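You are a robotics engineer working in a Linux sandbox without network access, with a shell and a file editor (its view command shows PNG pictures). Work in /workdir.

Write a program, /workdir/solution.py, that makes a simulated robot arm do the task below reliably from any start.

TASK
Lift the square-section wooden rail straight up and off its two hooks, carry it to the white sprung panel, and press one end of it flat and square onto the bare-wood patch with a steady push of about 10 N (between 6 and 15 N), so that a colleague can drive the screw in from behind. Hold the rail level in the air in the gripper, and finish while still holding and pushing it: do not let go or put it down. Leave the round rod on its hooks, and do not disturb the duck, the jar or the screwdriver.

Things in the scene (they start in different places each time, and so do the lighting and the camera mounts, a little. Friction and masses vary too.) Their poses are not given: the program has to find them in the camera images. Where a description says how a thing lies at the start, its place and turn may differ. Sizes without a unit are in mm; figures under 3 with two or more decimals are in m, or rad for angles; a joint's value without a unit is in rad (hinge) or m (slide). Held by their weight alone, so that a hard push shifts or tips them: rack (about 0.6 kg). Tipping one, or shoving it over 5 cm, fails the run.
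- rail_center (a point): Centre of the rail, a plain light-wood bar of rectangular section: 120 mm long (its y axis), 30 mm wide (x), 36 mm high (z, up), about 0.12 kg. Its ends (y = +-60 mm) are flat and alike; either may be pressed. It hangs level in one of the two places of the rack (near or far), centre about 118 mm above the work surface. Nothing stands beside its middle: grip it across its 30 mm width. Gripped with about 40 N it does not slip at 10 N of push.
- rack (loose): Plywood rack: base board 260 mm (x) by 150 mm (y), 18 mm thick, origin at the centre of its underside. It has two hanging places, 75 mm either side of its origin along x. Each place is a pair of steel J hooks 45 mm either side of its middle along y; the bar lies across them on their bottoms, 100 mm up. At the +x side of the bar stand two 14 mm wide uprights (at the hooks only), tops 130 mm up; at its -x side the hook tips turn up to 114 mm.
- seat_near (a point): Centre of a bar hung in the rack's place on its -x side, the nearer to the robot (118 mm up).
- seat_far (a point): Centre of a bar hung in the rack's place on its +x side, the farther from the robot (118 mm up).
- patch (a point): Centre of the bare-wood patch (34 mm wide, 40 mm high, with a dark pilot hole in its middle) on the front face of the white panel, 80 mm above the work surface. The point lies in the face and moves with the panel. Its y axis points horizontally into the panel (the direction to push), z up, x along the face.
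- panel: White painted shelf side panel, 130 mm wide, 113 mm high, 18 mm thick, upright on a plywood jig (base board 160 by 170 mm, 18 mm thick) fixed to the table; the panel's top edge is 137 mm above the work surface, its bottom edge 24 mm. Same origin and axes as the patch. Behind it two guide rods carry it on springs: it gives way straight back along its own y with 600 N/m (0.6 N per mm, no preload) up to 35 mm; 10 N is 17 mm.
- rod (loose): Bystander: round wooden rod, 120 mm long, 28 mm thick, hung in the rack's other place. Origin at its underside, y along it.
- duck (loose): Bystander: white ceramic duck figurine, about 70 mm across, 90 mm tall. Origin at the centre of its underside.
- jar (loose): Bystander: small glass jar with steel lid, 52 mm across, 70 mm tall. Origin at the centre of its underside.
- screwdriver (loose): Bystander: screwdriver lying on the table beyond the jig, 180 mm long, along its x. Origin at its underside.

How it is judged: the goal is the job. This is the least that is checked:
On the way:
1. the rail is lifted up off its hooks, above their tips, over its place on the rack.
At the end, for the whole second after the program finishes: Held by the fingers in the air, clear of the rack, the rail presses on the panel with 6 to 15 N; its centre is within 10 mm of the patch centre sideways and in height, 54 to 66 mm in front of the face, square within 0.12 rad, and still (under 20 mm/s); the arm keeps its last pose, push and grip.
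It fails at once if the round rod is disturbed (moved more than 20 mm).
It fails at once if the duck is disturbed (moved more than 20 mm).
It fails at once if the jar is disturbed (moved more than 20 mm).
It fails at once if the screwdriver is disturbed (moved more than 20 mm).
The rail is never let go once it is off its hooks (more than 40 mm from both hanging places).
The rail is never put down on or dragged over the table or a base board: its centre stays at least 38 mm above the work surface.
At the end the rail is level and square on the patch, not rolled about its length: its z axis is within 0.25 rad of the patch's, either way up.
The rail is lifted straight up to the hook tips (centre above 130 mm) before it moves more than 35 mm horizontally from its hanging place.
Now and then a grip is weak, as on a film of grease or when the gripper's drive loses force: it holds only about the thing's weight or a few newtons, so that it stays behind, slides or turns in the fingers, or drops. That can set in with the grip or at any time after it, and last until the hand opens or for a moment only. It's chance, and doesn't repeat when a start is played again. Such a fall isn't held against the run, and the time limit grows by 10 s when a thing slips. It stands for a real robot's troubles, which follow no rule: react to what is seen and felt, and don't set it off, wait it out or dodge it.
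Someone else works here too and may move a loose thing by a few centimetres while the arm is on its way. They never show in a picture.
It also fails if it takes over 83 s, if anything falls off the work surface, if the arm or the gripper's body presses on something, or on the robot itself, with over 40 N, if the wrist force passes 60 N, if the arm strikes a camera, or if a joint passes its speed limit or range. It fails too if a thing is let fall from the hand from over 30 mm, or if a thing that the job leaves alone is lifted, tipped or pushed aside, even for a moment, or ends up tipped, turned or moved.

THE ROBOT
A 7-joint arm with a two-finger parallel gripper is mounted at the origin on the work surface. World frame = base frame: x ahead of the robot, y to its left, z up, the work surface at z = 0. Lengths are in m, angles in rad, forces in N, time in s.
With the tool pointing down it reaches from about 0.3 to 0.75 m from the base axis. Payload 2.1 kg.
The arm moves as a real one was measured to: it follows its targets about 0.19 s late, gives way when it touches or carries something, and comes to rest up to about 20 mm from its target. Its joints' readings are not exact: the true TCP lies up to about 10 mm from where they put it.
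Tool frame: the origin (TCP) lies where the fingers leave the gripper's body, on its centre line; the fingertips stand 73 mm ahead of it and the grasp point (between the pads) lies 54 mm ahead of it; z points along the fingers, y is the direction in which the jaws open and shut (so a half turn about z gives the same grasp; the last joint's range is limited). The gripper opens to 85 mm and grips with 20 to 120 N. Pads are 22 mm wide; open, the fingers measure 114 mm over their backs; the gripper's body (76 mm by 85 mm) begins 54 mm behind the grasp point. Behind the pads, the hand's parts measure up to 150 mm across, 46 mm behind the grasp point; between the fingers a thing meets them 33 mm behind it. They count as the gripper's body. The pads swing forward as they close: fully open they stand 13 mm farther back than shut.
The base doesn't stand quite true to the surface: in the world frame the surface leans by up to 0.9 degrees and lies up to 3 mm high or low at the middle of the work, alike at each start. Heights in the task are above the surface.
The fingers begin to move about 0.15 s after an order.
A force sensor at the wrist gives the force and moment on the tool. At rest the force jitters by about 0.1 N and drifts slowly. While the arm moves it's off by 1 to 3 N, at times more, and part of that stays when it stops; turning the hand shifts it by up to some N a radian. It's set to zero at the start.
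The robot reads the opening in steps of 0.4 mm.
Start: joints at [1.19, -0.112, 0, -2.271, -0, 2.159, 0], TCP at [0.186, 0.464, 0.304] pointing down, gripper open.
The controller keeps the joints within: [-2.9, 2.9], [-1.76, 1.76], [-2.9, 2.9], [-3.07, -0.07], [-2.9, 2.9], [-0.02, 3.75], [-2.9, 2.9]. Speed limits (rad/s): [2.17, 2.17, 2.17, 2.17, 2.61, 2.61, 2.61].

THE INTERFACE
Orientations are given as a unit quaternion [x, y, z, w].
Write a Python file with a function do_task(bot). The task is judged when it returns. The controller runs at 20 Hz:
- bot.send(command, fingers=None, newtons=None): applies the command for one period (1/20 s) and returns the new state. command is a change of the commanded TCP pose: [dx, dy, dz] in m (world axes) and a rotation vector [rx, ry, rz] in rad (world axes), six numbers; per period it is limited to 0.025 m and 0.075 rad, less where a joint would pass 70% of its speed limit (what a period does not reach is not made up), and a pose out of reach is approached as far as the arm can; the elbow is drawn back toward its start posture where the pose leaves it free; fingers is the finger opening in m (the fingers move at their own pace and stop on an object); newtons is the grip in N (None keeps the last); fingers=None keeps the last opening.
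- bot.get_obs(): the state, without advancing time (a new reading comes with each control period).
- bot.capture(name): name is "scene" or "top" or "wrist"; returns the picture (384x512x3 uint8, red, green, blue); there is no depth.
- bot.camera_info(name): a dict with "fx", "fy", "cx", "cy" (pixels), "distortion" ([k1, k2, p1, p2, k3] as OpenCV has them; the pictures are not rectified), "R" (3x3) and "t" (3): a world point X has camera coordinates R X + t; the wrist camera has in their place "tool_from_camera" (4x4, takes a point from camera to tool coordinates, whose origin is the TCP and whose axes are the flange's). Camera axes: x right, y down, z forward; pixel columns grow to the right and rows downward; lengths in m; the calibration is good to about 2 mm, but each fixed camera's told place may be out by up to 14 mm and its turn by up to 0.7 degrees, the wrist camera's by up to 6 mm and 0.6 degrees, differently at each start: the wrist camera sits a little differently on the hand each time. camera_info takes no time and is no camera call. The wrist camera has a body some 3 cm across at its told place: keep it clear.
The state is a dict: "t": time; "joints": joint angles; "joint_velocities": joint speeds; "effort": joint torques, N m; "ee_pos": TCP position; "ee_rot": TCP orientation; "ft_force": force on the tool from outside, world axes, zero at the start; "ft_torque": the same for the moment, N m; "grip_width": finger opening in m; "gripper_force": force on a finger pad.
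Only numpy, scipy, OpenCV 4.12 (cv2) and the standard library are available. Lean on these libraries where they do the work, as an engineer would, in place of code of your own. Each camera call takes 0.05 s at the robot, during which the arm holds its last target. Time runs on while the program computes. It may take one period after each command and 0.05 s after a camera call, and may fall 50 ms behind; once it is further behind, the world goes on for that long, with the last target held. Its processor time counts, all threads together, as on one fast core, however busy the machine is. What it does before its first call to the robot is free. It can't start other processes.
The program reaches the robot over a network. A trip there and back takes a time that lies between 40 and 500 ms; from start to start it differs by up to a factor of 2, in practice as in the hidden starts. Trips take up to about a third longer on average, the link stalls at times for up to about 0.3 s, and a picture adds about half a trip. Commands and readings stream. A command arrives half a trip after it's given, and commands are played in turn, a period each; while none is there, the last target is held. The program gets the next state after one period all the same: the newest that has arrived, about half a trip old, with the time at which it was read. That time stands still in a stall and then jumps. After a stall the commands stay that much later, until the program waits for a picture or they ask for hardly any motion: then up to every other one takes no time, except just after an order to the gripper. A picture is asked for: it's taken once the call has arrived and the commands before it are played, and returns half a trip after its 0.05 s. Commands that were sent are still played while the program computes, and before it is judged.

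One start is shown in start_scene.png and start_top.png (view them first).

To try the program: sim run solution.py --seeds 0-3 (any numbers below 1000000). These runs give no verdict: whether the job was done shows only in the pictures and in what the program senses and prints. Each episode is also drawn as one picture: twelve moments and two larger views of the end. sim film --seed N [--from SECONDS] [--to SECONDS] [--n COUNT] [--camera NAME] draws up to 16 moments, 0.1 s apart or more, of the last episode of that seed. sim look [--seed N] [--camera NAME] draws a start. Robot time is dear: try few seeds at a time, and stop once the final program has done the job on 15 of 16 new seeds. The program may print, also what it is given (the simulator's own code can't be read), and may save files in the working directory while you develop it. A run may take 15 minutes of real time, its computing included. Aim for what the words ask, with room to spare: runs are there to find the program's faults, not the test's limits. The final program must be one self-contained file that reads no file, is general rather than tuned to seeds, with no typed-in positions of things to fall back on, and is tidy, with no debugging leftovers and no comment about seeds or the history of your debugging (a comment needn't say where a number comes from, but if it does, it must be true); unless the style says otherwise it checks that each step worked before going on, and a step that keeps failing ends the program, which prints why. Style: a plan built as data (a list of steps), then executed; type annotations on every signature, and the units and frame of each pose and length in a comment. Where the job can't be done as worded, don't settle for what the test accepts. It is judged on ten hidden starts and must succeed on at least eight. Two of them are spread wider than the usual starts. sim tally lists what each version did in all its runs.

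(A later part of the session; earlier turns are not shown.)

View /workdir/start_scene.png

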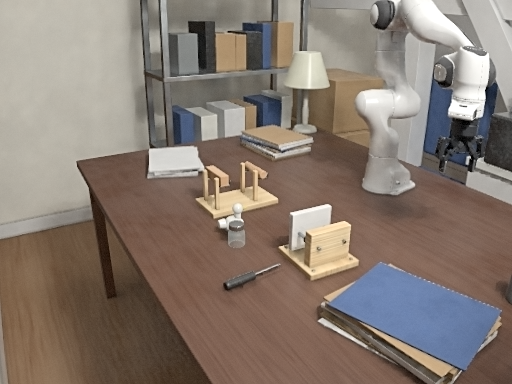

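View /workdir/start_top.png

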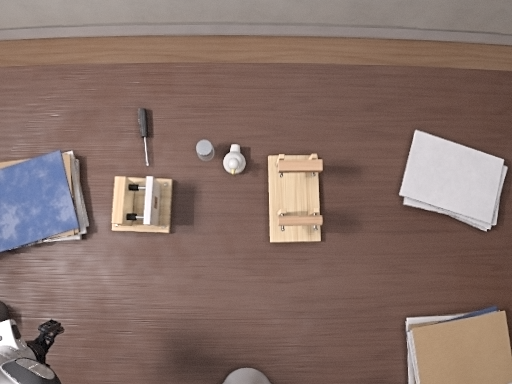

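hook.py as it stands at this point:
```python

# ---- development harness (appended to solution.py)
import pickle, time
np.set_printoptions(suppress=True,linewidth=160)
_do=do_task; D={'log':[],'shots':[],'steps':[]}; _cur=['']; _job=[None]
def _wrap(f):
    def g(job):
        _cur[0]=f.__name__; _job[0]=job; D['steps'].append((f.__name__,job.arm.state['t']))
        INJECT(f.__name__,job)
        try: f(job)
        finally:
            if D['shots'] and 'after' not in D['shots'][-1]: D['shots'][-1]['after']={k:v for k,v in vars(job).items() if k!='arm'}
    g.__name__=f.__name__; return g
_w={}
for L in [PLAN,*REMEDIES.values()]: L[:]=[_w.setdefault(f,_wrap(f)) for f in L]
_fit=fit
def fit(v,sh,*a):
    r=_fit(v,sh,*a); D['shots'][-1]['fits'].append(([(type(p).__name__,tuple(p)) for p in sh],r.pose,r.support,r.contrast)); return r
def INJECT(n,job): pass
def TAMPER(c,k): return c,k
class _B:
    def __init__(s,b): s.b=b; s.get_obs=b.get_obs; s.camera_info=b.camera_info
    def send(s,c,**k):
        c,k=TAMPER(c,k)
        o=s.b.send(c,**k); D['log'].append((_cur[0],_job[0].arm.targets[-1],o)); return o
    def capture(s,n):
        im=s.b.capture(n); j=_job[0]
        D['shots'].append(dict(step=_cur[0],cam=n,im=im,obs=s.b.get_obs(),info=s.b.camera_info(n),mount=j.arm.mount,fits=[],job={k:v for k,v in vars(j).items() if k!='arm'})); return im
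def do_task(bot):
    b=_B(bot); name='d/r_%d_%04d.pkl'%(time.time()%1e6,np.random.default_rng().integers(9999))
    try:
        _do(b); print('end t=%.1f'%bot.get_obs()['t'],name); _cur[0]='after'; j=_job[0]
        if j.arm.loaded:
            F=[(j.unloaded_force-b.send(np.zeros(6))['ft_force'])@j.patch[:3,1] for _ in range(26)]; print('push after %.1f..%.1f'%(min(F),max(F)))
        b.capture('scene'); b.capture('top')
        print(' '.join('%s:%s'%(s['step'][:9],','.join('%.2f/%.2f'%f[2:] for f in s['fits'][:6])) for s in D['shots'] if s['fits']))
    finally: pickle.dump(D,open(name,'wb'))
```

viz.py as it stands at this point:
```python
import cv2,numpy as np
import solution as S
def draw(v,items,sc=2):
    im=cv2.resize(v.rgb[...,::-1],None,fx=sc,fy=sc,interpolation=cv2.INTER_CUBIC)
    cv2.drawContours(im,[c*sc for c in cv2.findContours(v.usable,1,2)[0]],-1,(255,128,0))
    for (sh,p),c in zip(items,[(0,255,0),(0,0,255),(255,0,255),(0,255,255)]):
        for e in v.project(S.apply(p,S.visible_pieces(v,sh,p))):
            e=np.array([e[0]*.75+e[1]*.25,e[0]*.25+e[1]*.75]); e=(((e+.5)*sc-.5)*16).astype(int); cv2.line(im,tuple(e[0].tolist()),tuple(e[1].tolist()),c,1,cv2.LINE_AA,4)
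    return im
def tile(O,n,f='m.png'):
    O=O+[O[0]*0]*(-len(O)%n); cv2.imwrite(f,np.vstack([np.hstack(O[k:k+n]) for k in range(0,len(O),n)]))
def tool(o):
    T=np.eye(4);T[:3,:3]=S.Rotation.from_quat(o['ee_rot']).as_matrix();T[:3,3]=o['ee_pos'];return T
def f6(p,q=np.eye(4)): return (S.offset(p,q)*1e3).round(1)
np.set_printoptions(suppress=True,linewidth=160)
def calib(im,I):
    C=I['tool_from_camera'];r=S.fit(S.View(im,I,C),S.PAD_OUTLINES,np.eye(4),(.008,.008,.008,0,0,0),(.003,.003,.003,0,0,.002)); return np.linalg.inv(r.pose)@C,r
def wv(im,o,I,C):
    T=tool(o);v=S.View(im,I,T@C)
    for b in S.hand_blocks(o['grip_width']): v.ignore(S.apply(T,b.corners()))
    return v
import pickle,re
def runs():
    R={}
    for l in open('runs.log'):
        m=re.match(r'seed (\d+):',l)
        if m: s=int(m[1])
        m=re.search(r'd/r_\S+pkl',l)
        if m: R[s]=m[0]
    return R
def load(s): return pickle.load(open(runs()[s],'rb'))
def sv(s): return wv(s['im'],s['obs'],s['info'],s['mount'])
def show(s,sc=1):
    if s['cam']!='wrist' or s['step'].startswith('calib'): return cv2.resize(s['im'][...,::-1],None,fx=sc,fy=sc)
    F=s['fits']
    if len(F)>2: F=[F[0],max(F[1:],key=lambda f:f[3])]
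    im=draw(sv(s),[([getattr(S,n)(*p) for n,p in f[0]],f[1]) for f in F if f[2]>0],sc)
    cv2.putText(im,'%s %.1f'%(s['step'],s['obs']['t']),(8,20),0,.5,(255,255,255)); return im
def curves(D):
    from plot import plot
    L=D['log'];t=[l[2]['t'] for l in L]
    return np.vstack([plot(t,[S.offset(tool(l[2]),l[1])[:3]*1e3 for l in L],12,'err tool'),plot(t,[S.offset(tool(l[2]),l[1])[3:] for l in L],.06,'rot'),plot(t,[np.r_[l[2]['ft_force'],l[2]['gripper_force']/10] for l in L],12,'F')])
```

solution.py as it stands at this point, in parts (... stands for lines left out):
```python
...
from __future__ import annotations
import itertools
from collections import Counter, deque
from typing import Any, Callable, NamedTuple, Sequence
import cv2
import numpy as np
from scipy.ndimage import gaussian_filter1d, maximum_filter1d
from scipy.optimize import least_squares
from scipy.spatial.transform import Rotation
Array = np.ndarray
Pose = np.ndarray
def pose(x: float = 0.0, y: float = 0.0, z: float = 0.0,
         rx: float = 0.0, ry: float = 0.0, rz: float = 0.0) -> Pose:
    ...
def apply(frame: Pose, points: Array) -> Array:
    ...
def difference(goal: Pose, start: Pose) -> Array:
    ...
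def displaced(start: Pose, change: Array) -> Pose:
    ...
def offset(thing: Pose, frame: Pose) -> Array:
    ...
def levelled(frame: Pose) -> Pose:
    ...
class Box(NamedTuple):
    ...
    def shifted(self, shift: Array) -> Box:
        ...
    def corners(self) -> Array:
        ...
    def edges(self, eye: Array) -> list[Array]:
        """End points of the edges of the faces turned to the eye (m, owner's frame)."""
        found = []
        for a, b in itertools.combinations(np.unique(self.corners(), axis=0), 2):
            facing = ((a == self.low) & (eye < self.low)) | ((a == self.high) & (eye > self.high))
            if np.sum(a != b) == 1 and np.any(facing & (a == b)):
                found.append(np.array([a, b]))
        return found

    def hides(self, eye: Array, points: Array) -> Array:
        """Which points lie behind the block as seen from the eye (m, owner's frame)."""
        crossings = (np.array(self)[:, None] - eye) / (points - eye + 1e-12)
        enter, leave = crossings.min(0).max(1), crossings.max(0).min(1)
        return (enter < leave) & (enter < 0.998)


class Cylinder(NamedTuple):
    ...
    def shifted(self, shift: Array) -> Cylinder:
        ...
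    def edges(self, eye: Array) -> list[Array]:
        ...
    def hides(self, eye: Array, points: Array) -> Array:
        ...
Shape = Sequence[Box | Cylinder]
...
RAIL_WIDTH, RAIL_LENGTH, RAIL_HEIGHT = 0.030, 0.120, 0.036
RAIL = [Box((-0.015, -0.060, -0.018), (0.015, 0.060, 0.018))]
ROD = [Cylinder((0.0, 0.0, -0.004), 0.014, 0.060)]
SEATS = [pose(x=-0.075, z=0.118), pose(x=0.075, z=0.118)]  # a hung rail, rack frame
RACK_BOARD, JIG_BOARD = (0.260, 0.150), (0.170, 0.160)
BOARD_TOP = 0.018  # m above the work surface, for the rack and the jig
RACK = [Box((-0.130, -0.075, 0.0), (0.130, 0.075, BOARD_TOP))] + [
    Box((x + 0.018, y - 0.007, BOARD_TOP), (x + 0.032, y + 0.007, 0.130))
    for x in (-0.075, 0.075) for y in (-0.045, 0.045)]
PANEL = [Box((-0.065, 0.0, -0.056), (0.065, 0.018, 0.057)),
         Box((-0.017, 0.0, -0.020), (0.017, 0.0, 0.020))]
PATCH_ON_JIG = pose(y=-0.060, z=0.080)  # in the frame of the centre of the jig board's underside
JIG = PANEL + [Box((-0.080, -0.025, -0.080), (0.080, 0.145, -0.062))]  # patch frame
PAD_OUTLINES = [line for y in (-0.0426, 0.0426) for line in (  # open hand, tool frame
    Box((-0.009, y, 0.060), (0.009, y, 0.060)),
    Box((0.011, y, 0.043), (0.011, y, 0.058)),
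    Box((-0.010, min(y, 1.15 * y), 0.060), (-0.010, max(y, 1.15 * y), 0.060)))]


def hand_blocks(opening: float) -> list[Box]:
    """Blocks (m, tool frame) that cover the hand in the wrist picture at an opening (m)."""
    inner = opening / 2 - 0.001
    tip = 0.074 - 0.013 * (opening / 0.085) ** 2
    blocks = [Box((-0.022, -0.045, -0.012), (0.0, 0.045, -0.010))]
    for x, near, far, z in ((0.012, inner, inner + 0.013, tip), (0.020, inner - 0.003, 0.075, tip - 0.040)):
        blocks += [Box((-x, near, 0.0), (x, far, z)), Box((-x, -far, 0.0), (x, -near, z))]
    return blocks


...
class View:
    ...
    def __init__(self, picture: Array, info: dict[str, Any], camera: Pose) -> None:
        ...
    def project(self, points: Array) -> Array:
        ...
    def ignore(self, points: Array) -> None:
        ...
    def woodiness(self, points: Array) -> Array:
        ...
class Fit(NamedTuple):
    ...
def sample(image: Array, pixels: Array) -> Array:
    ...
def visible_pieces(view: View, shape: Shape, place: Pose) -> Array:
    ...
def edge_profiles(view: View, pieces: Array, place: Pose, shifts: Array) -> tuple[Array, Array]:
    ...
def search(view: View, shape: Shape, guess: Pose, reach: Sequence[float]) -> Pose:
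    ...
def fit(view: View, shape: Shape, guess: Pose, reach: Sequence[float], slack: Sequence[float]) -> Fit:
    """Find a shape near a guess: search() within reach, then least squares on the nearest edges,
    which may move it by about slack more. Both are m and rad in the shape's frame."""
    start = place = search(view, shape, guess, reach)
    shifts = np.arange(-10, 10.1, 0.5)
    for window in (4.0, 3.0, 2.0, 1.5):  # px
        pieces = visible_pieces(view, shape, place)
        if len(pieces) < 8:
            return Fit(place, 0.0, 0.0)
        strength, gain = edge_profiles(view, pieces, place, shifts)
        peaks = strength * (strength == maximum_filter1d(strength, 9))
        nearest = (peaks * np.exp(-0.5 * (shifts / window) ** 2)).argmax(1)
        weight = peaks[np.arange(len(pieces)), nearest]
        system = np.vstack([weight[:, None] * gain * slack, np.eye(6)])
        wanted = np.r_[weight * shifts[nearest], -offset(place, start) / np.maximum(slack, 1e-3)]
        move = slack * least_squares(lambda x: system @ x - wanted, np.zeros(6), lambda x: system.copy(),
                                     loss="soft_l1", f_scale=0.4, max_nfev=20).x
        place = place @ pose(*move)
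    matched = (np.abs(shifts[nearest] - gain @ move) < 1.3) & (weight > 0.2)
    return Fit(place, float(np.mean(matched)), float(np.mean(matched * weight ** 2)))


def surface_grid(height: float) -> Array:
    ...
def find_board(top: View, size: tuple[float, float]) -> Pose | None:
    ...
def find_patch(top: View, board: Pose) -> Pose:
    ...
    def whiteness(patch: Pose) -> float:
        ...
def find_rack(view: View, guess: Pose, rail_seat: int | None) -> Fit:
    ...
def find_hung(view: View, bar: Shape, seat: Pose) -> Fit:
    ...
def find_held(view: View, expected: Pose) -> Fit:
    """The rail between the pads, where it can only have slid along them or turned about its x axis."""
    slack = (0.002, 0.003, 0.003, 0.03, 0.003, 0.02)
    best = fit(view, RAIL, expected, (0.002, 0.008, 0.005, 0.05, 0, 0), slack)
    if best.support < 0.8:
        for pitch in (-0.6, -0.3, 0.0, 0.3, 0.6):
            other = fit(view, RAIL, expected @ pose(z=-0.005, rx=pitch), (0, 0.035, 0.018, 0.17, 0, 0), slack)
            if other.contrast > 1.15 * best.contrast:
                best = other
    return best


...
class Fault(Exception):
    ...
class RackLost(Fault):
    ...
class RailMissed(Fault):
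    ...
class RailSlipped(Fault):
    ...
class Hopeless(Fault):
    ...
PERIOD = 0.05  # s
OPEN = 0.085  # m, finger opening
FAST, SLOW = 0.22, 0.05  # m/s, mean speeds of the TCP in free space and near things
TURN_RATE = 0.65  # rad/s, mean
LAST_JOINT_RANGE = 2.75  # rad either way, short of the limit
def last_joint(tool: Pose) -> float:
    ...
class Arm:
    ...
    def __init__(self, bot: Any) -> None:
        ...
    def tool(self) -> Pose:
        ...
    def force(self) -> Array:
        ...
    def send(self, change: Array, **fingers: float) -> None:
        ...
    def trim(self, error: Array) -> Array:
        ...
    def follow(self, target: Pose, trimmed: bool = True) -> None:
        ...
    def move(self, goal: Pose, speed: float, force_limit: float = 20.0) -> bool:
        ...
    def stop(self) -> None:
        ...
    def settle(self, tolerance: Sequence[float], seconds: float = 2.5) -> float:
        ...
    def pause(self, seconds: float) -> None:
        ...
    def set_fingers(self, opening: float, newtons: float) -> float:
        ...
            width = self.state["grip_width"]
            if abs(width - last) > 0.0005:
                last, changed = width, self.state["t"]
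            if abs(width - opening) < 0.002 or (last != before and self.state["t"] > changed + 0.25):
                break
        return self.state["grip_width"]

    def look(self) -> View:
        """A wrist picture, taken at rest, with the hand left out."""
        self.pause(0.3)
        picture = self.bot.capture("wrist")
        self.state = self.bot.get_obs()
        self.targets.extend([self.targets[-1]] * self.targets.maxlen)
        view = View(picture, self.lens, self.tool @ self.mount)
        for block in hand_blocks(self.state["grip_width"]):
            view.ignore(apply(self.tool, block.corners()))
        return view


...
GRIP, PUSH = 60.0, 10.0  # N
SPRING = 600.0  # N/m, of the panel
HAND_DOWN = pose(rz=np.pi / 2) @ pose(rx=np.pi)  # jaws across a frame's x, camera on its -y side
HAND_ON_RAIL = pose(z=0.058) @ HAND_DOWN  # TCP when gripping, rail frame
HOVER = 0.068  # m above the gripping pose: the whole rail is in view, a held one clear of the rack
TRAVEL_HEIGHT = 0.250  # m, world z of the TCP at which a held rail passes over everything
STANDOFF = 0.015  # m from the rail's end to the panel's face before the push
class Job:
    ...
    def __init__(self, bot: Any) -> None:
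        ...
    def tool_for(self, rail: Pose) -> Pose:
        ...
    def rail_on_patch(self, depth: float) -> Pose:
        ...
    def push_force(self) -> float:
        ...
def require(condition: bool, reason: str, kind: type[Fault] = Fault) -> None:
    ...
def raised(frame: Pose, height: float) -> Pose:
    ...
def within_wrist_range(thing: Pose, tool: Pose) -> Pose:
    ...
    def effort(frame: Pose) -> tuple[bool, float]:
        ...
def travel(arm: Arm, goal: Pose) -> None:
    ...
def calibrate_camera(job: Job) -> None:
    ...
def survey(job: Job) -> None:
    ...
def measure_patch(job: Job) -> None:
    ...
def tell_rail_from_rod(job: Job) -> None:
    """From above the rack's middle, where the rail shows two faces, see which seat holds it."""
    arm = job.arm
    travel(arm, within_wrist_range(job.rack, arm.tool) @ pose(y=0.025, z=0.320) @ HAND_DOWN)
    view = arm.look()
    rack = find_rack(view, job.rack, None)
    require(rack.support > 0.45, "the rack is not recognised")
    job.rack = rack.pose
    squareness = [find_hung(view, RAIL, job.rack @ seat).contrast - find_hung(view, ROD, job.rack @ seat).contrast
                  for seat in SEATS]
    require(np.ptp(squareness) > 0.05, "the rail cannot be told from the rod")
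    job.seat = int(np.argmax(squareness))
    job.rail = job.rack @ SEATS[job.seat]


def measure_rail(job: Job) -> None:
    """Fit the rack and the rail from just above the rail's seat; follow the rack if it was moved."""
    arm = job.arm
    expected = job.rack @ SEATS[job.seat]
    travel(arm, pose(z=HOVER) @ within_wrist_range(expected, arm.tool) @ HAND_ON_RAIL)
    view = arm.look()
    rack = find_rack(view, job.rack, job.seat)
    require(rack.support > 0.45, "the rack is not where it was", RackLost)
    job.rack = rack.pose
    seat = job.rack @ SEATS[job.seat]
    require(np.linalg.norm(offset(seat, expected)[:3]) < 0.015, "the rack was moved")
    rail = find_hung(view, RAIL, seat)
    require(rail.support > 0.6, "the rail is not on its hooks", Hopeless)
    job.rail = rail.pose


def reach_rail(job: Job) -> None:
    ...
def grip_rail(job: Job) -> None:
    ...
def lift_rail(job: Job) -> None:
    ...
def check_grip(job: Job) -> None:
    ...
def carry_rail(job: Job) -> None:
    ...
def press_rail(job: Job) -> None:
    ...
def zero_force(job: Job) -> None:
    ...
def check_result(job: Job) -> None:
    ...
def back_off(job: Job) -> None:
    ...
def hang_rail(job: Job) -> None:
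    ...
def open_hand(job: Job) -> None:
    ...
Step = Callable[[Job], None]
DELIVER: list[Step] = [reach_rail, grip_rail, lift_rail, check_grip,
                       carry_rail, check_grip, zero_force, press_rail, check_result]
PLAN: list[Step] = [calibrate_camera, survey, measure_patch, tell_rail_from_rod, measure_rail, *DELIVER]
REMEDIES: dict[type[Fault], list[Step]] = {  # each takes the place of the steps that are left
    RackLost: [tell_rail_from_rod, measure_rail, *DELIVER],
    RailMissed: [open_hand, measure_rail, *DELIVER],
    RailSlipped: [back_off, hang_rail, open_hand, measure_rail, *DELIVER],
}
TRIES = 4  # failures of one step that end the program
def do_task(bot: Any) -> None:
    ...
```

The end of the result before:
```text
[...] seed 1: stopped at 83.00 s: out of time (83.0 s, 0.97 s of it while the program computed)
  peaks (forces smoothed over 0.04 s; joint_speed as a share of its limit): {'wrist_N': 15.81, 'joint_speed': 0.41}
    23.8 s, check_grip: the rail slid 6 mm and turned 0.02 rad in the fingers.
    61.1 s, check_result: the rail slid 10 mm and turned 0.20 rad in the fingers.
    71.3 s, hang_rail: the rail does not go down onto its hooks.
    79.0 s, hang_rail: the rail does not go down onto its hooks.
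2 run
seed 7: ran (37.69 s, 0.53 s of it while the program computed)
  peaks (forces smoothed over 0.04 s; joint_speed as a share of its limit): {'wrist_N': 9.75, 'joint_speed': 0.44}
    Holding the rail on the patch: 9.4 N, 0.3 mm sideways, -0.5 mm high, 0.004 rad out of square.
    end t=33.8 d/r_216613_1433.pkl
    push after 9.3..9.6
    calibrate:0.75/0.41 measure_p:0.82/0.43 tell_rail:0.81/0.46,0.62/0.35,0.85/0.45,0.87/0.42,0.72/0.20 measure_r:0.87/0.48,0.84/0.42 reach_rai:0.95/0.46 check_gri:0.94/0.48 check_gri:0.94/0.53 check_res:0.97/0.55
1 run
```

```bash
cd /workdir; ls d pics/film*; sed -i "s/^    try:\n        _do/X/; s/    b=_B(bot); name=\(.*\)$/    b=_B(bot); name=\1; print(name)/; s/,name); _cur/); _cur/" hook.py; python3 -c "
from viz import *;import glob
f=[f for f in glob.glob('d/r_*') if f not in runs().values()];print(f)
D=pickle.load(open(f[0],'rb'));print(D['steps']);tile([show(s) for s in D['shots'][2:18]],4);cv2.imwrite('w.png',np.vstack([curves(D),curves(load(0))]))
for s in D['shots']: print(s['step'],[(round(f[2],2),round(f[3],2)) for f in s['fits']],f6(S.HAND_ON_RAIL@s['after']['held']) if 'after' in s else '')"
```

View /workdir/m.png

View /workdir/w.png

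```text
pics/film_4_2.png
pics/film_4_3.png
pics/film_4_4.png
pics/film_6_0.png
pics/film_6_1.png
pics/film_7_7.png

d:
p_1799213792754.pkl
q_1799215757079.pkl
q_1799215757905.pkl
q_1799215758374.pkl
r_216553_3001.pkl
r_216553_3404.pkl
r_216613_1433.pkl
['d/r_216553_3404.pkl']
[('calibrate_camera', 0.0), ('survey', 0.0), ('measure_patch', 0.0), ('tell_rail_from_rod', 3.9167), ('measure_rail', 6.9417), ('reach_rail', 8.95), ('grip_rail', 13.3), ('lift_rail', 14.45), ('check_grip', 15.8417), ('carry_rail', 16.725), ('check_grip', 22.95), ('back_off', 23.7833), ('hang_rail', 26.2583), ('open_hand', 34.875), ('measure_rail', 35.875), ('reach_rail', 37.6417), ('grip_rail', 42.2167), ('lift_rail', 43.4417), ('check_grip', 44.8583), ('carry_rail', 45.7167), ('check_grip', 51.675), ('zero_force', 52.6167), ('press_rail', 52.9333), ('check_result', 60.275), ('back_off', 61.1333), ('hang_rail', 64.0583), ('hang_rail', 71.275), ('hang_rail', 79.05)]
calibrate_camera [(1.0, 0.6)] [ 0. -0.  0.  0.  0.  0.]
survey [] [ 0. -0.  0.  0.  0.  0.]
measure_patch [(0.91, 0.53)] [ 0. -0.  0.  0.  0.  0.]
tell_rail_from_rod [(0.66, 0.39), (0.79, 0.4), (1.0, 0.46), (0.92, 0.53), (0.78, 0.26)] [ 0. -0.  0.  0.  0.  0.]
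measure_rail [(0.8, 0.45), (0.81, 0.46)] [ 0. -0.  0.  0.  0.  0.]
reach_rail [(0.76, 0.38)] [ 0. -0.  0.  0.  0.  0.]
check_grip [(0.92, 0.47)] [-0.2  4.4  1.3 25.5 -0.5  5.1]
check_grip [(0.86, 0.36)] [ 1.1  5.4 -4.6  2.7 -1.   6.3]
back_off [(0.89, 0.35)] [-0.7  4.6  0.4 11.1 -1.4 16.6]
hang_rail [(0.8, 0.44)] [-0.7  4.6  0.4 11.1 -1.4 16.6]
measure_rail [(0.68, 0.38), (0.84, 0.49)] [-0.7  4.6  0.4 11.1 -1.4 16.6]
reach_rail [(0.82, 0.36)] [-0.7  4.6  0.4 11.1 -1.4 16.6]
check_grip [(0.95, 0.53)] [-0.2  2.   0.4 21.5  0.1  3.2]
check_grip [(0.84, 0.35)] [ 1.1  3.  -4.9  6.3 -0.9  2.9]
check_result [(0.78, 0.34), (0.65, 0.23), (0.59, 0.21), (0.84, 0.41), (0.7, 0.31), (0.63, 0.28)] [ -0.4   5.7   4.7 205.9  -4.   31.1]
back_off [(0.93, 0.43)] [ -0.    5.9   6.5 227.3  -4.5  27.9]
hang_rail [(0.77, 0.38)] [ -0.    5.9   6.5 227.3  -4.5  27.9]
hang_rail [(0.72, 0.38)] [ -0.    5.9   6.5 227.3  -4.5  27.9]
hang_rail [(0.82, 0.35)] [ -0.    5.9   6.5 227.3  -4.5  27.9]
```

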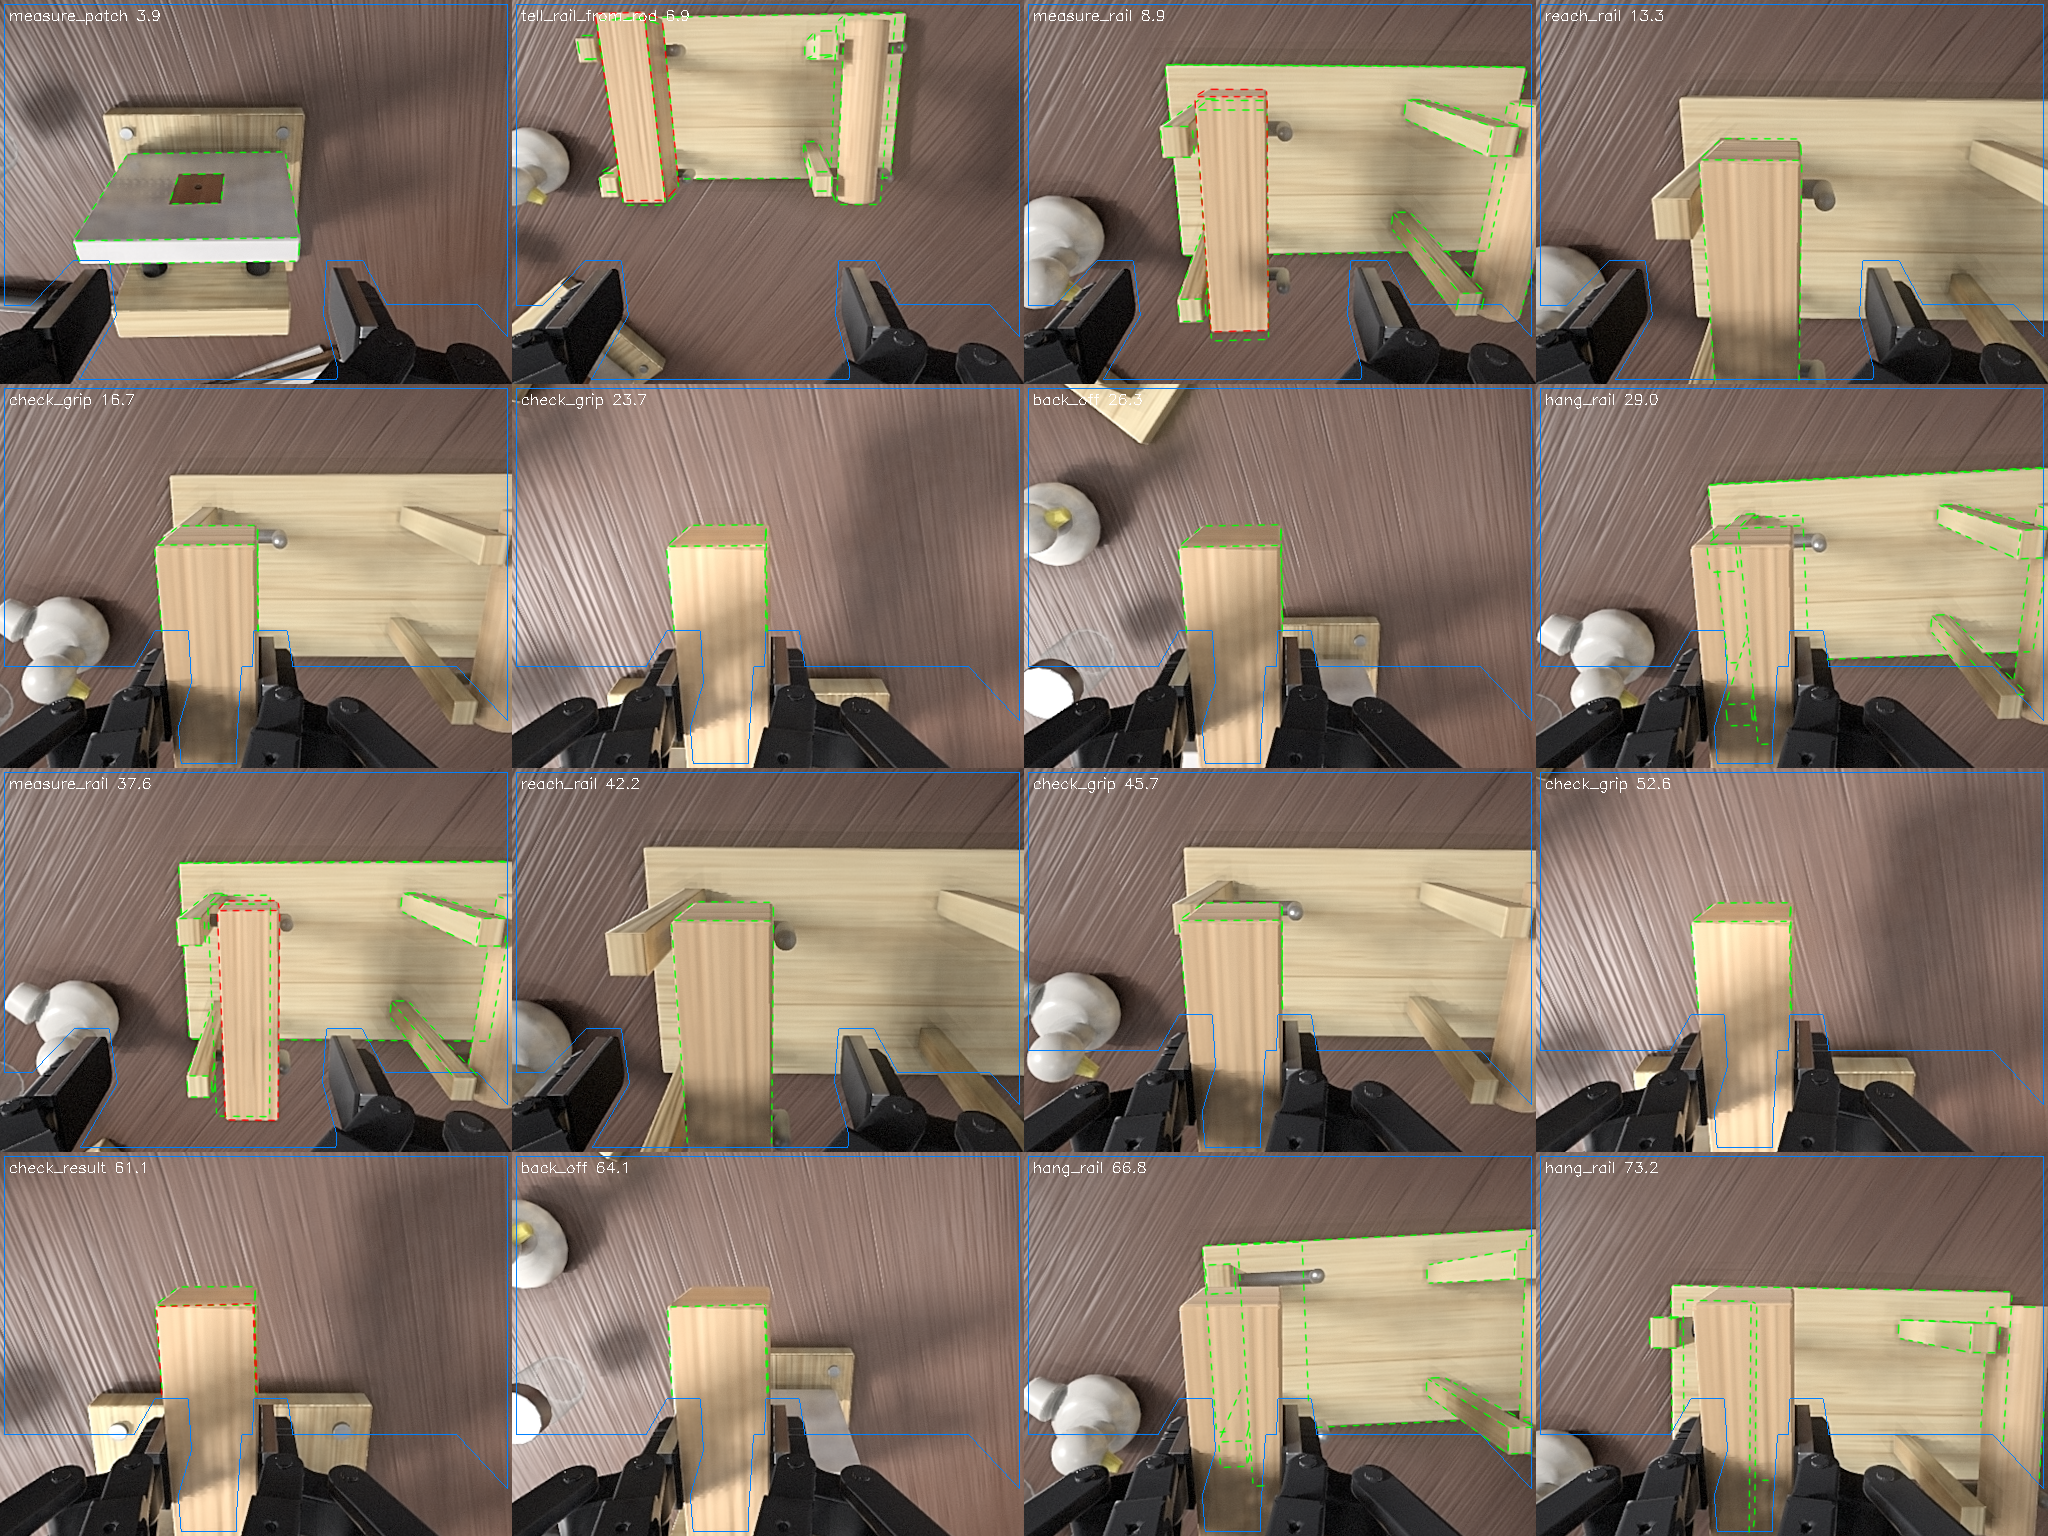

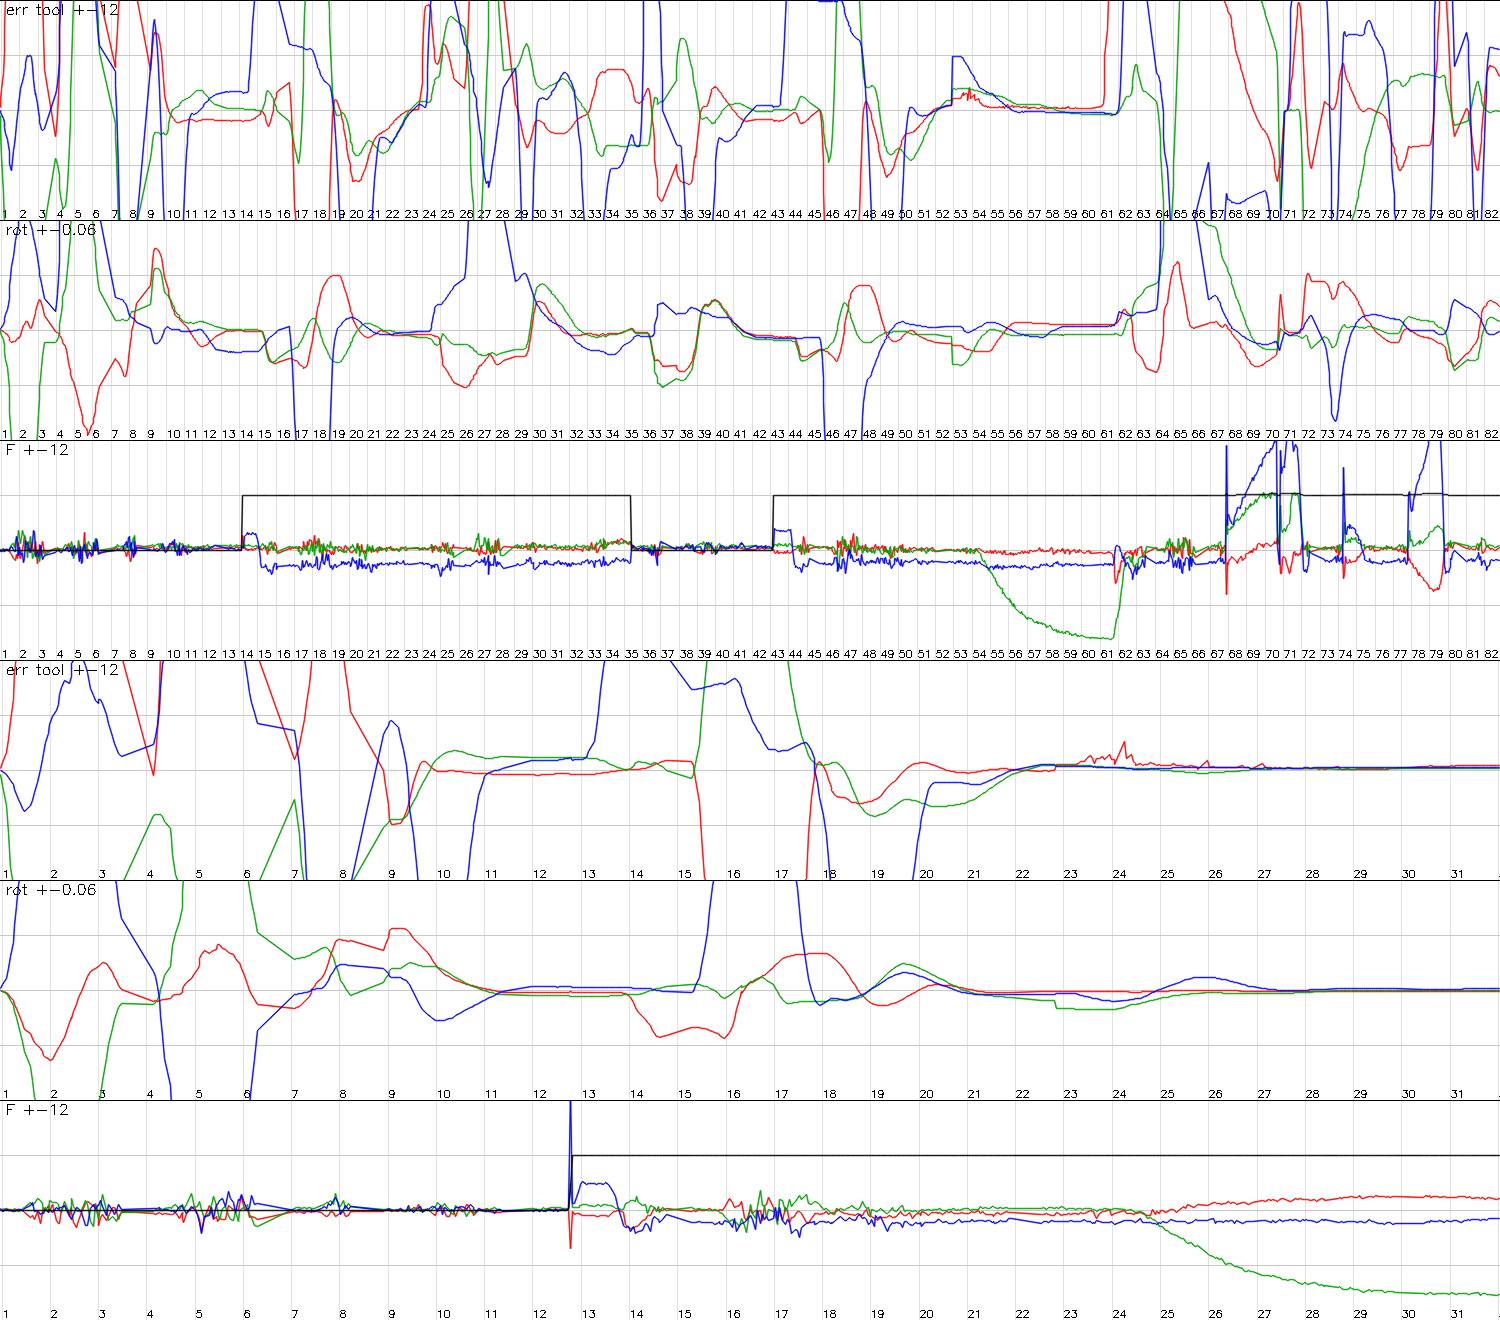

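```bash
cd /workdir; printf 'seed 1:\n d/r_216553_3404.pkl\n' >> runs.log; python3 - <<'E'
s=open('solution.py').read()
a=s.index('        """End points of the edges of the faces turned');b=s.index('    def hides',a)
s=s[:a]+'''        """End points of the edges of the faces turned to the eye (m, owner's frame).
        A face seen as a mere sliver gives only its share of the outline."""
        size = np.subtract(self.high, self.low)
        found = []
        for a, b in itertools.combinations(np.unique(self.corners(), axis=0), 2):
            if np.sum(a != b) != 1:
                continue
            sight = (eye - a)[a == b]
            facing = (((a == self.low) & (eye < a)) | ((a == self.high) & (eye > a)))[a == b]
            face_angles = size[a == b][::-1] * np.abs(sight) / (sight @ sight)  # rad
            if facing.sum() == 1 or (facing.all() and (face_angles.min() > 0.02 or size.min() == 0)):
                found.append(np.array([a, b]))
        return found

'''+s[b:]
s=s.replace("maximum_filter1d(strength, 9))","maximum_filter1d(strength, 13))").replace("(peaks * np.exp","(peaks ** 2 * np.exp")
s=s.replace('''    def look(self) -> View:
        """A wrist picture, taken at rest, with the hand left out."""''','''    def look(self, between_pads: bool = False) -> View:
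        """A wrist picture, taken at rest. The fingers are left out, unless it is of what they hold."""''')
s=s.replace('''for block in hand_blocks(self.state["grip_width"]):''','''for block in [PALM] + ([] if between_pads else finger_blocks(self.state["grip_width"])):''')
s=s.replace("def hand_blocks","def finger_blocks").replace("that cover the hand in","that cover the fingers in").replace("blocks = [Box((-0.022, -0.045, -0.012), (0.0, 0.045, -0.010))]","blocks = []")
s=s.replace("PAD_OUTLINES = ","PALM = Box((-0.022, -0.045, -0.012), (0.0, 0.045, -0.010))  # covers the body in the picture, tool frame\nPAD_OUTLINES = ")
s=s.replace('''    view = arm.look()
    tool = arm.tool
    arm.pause(PERIOD)
''','''    view = arm.look(between_pads=True)
    tool = arm.tool
''').replace('''    view = arm.look()
    rail = find_held''','''    view = arm.look(between_pads=True)
    rail = find_held''')
s=s.replace("slack = (0.002, 0.003, 0.003, 0.03, 0.003, 0.02)","slack = (0.0005, 0.003, 0.003, 0.03, 0.003, 0.005)").replace("(0.002, 0.008, 0.005, 0.05, 0, 0), slack","(0.001, 0.008, 0.005, 0.05, 0, 0), slack")
open('solution.py','w').write(s)
s=open('viz.py').read()
s=s.replace("def wv(im,o,I,C):","def wv(im,o,I,C,h=False):").replace("S.hand_blocks(o['grip_width'])","[S.PALM]+([] if h else S.finger_blocks(o['grip_width']))").replace("s['mount'])","s['mount'],s['step'] in('check_grip','check_result','back_off'))")
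open('viz.py','w').write(s)
E
cat > t6.py <<'E'
from viz import *;import sys
O=[]
for k in map(int,sys.argv[1:]):
  D=load(k)
  for s in D['shots']:
    if s['step'] in('check_grip','check_result','back_off'):
        v=sv(s);g=tool(s['obs'])@np.linalg.inv(S.HAND_ON_RAIL);r=S.find_held(v,g);r2=S.find_held(v,g@S.pose(y=.02,z=.008,rx=.25));print(k,s['step'],f6(r.pose,g),round(r.support,2),round(r.contrast,2),f6(r2.pose,g),round(r2.support,2));O.append(draw(v,[(S.RAIL,r.pose)])[200:,250:650])
tile(O[:15],5)
E
python3 t6.py 0 1 7; python3 -c "
from viz import *
D=load(1)
print([f6(s['after']['rack']) for s in D['shots'][1:6]])
for n,T,o in D['log'][::4]:
  if 63.5<o['t']<68:print(o['t'],f6(tool(o),T),o['joints'].round(2),T[:3,3].round(3))"
```

View /workdir/m.png

```text
0 check_grip [ -0.   -0.   -2.4 -17.9  -0.   -0.6] 0.81 0.48 [ -0.   -0.   -2.5 -20.6  -0.   -0.8] 0.85
0 check_grip [  0.   -0.1  -1.7 -20.7  -0.1  -2.5] 0.92 0.62 [  0.   -0.2  -1.8 -21.4  -0.2  -2.7] 0.92
0 check_result [  0.   -0.3  -1.9 -22.5  -0.1  -3.4] 0.92 0.61 [  0.   -0.3  -1.9 -22.   -0.1  -3.5] 0.92
1 check_grip [-0.1  4.5 -0.3 15.5  0.3  9.5] 0.79 0.43 [-0.1  4.5 -0.5 12.6  0.4  9.3] 0.77
1 check_grip [ 0.2  4.7 -1.3  4.5 -0.4  5. ] 0.77 0.4 [ 0.2  4.7 -1.3  2.4 -0.3  3.3] 0.77
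1 back_off [  0.    4.6  -0.5 -13.7   0.1   0.4] 0.77 0.36 [  0.    4.6  -0.6 -15.3   0.1   0.6] 0.75
1 check_grip [-0.1  2.   0.  18.8  0.2  1.9] 0.81 0.46 [-0.2  2.   0.1 19.9  0.3  2.5] 0.81
1 check_grip [ 0.2  2.4 -1.4  9.3 -0.3  1.6] 0.72 0.38 [ 0.2  2.4 -1.4  9.6 -0.3  1.5] 0.72
1 check_result [ 0.3  2.4 -1.9  9.8 -0.1  0.4] 0.72 0.38 [ 0.2  2.2 -1.1 12.4 -0.2  0.9] 0.77
1 back_off [  0.2   2.4  -1.2 -10.5  -0.1  -1.4] 0.7 0.35 [  0.2   2.4  -1.1 -11.   -0.   -1.5] 0.74
7 check_grip [  0.3  -2.1  -4.3 -32.6  -0.2  -0.5] 0.87 0.49 [  0.3  -2.1  -4.1 -32.2  -0.   -0.2] 0.89
7 check_grip [  0.3  -2.3  -2.9 -30.6   0.   -3.3] 0.89 0.55 [  0.3  -2.3  -2.8 -31.2  -0.2  -3.3] 0.89
7 check_result [  0.3  -2.4  -2.8 -31.9   0.1  -3. ] 0.89 0.54 [  0.3  -2.4  -2.8 -30.2   0.1  -3.2] 0.87
[array([ 526.8, -164.4,    0. ,    0. ,    0. ,  625.5]), array([ 526.8, -164.4,    0. ,    0. ,    0. ,  625.5]), array([ 538. , -182. ,   -2. ,   -5.3,   15.8,  622.2]), array([ 539.8, -183.1,    2.9,  -19.7,  -12.8,  614.8]), array([ 539.8, -183.1,    2.9,  -19.7,  -12.8,  614.8])]
64.1583 [ 27.3   0.4   3.9 -22.2  26.   15.2] [ 0.2   0.03 -0.01 -2.25  0.    2.32 -1.12] [0.516 0.076 0.26 ]
64.3417 [ 37.4  -4.7   2.3 -13.4  34.3  60.3] [ 0.2   0.03 -0.01 -2.25  0.    2.32 -1.12] [0.52  0.065 0.259]
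64.475 [ 57.5 -11.6  -1.5   2.   51.  145.5] [ 0.2   0.03 -0.01 -2.25  0.    2.32 -1.12] [0.528 0.044 0.257]
64.7667 [ 84.  -14.8  -8.3  19.3  76.1 232.8] [ 0.2   0.03 -0.01 -2.25  0.    2.32 -1.16] [0.539 0.015 0.254]
64.9667 [103.1 -10.2 -16.9  32.  104.2 304.8] [ 0.18  0.03 -0.02 -2.25 -0.    2.32 -1.24] [ 0.551 -0.018  0.251]
65.1667 [111.1  -0.7 -25.8  35.7 120.8 344.4] [ 0.15  0.03 -0.04 -2.25 -0.03  2.32 -1.37] [ 0.564 -0.052  0.247]
65.35 [116.5  11.7 -32.9  34.9 135.9 375.4] [ 0.13  0.04 -0.06 -2.23 -0.05  2.32 -1.49] [ 0.575 -0.084  0.244]
65.5333 [112.2  22.9 -35.3  24.  141.1 371.5] [ 0.1   0.07 -0.08 -2.22 -0.08  2.34 -1.63] [ 0.585 -0.109  0.242]
65.725 [ 98.9  27.9 -33.   11.7 131.8 319.2] [ 0.07  0.1  -0.09 -2.19 -0.11  2.36 -1.77] [ 0.591 -0.125  0.24 ]
65.9417 [ 70.7  22.9 -23.6   2.8 105.  209.1] [ 0.02  0.13 -0.1  -2.16 -0.14  2.39 -1.93] [ 0.593 -0.131  0.24 ]
66.1417 [ 46.2  16.8 -14.2   1.   80.3 109.8] [-0.01  0.17 -0.11 -2.13 -0.16  2.4  -2.05] [ 0.593 -0.131  0.24 ]
67.05 [23.8 14.1 -9.1  4.  57.  17.1] [-0.04  0.2  -0.11 -2.09 -0.18  2.41 -2.16] [ 0.593 -0.131  0.236]
67.2333 [ 20.5  15.  -22.4   4.2  56.5  18.4] [-0.04  0.2  -0.11 -2.09 -0.18  2.41 -2.16] [ 0.592 -0.132  0.222]
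67.4333 [ 17.1  15.8 -33.8   4.1  53.1  17.5] [-0.04  0.2  -0.11 -2.09 -0.19  2.42 -2.16] [ 0.592 -0.132  0.21 ]
67.6333 [ 13.8  15.8 -28.9   1.8  43.7  13.6] [-0.04  0.22 -0.11 -2.09 -0.2   2.44 -2.16] [ 0.592 -0.132  0.208]
67.8417 [ 11.9  15.  -13.8   2.7  36.8   8.6] [-0.05  0.25 -0.11 -2.09 -0.21  2.47 -2.16] [ 0.592 -0.132  0.208]
```

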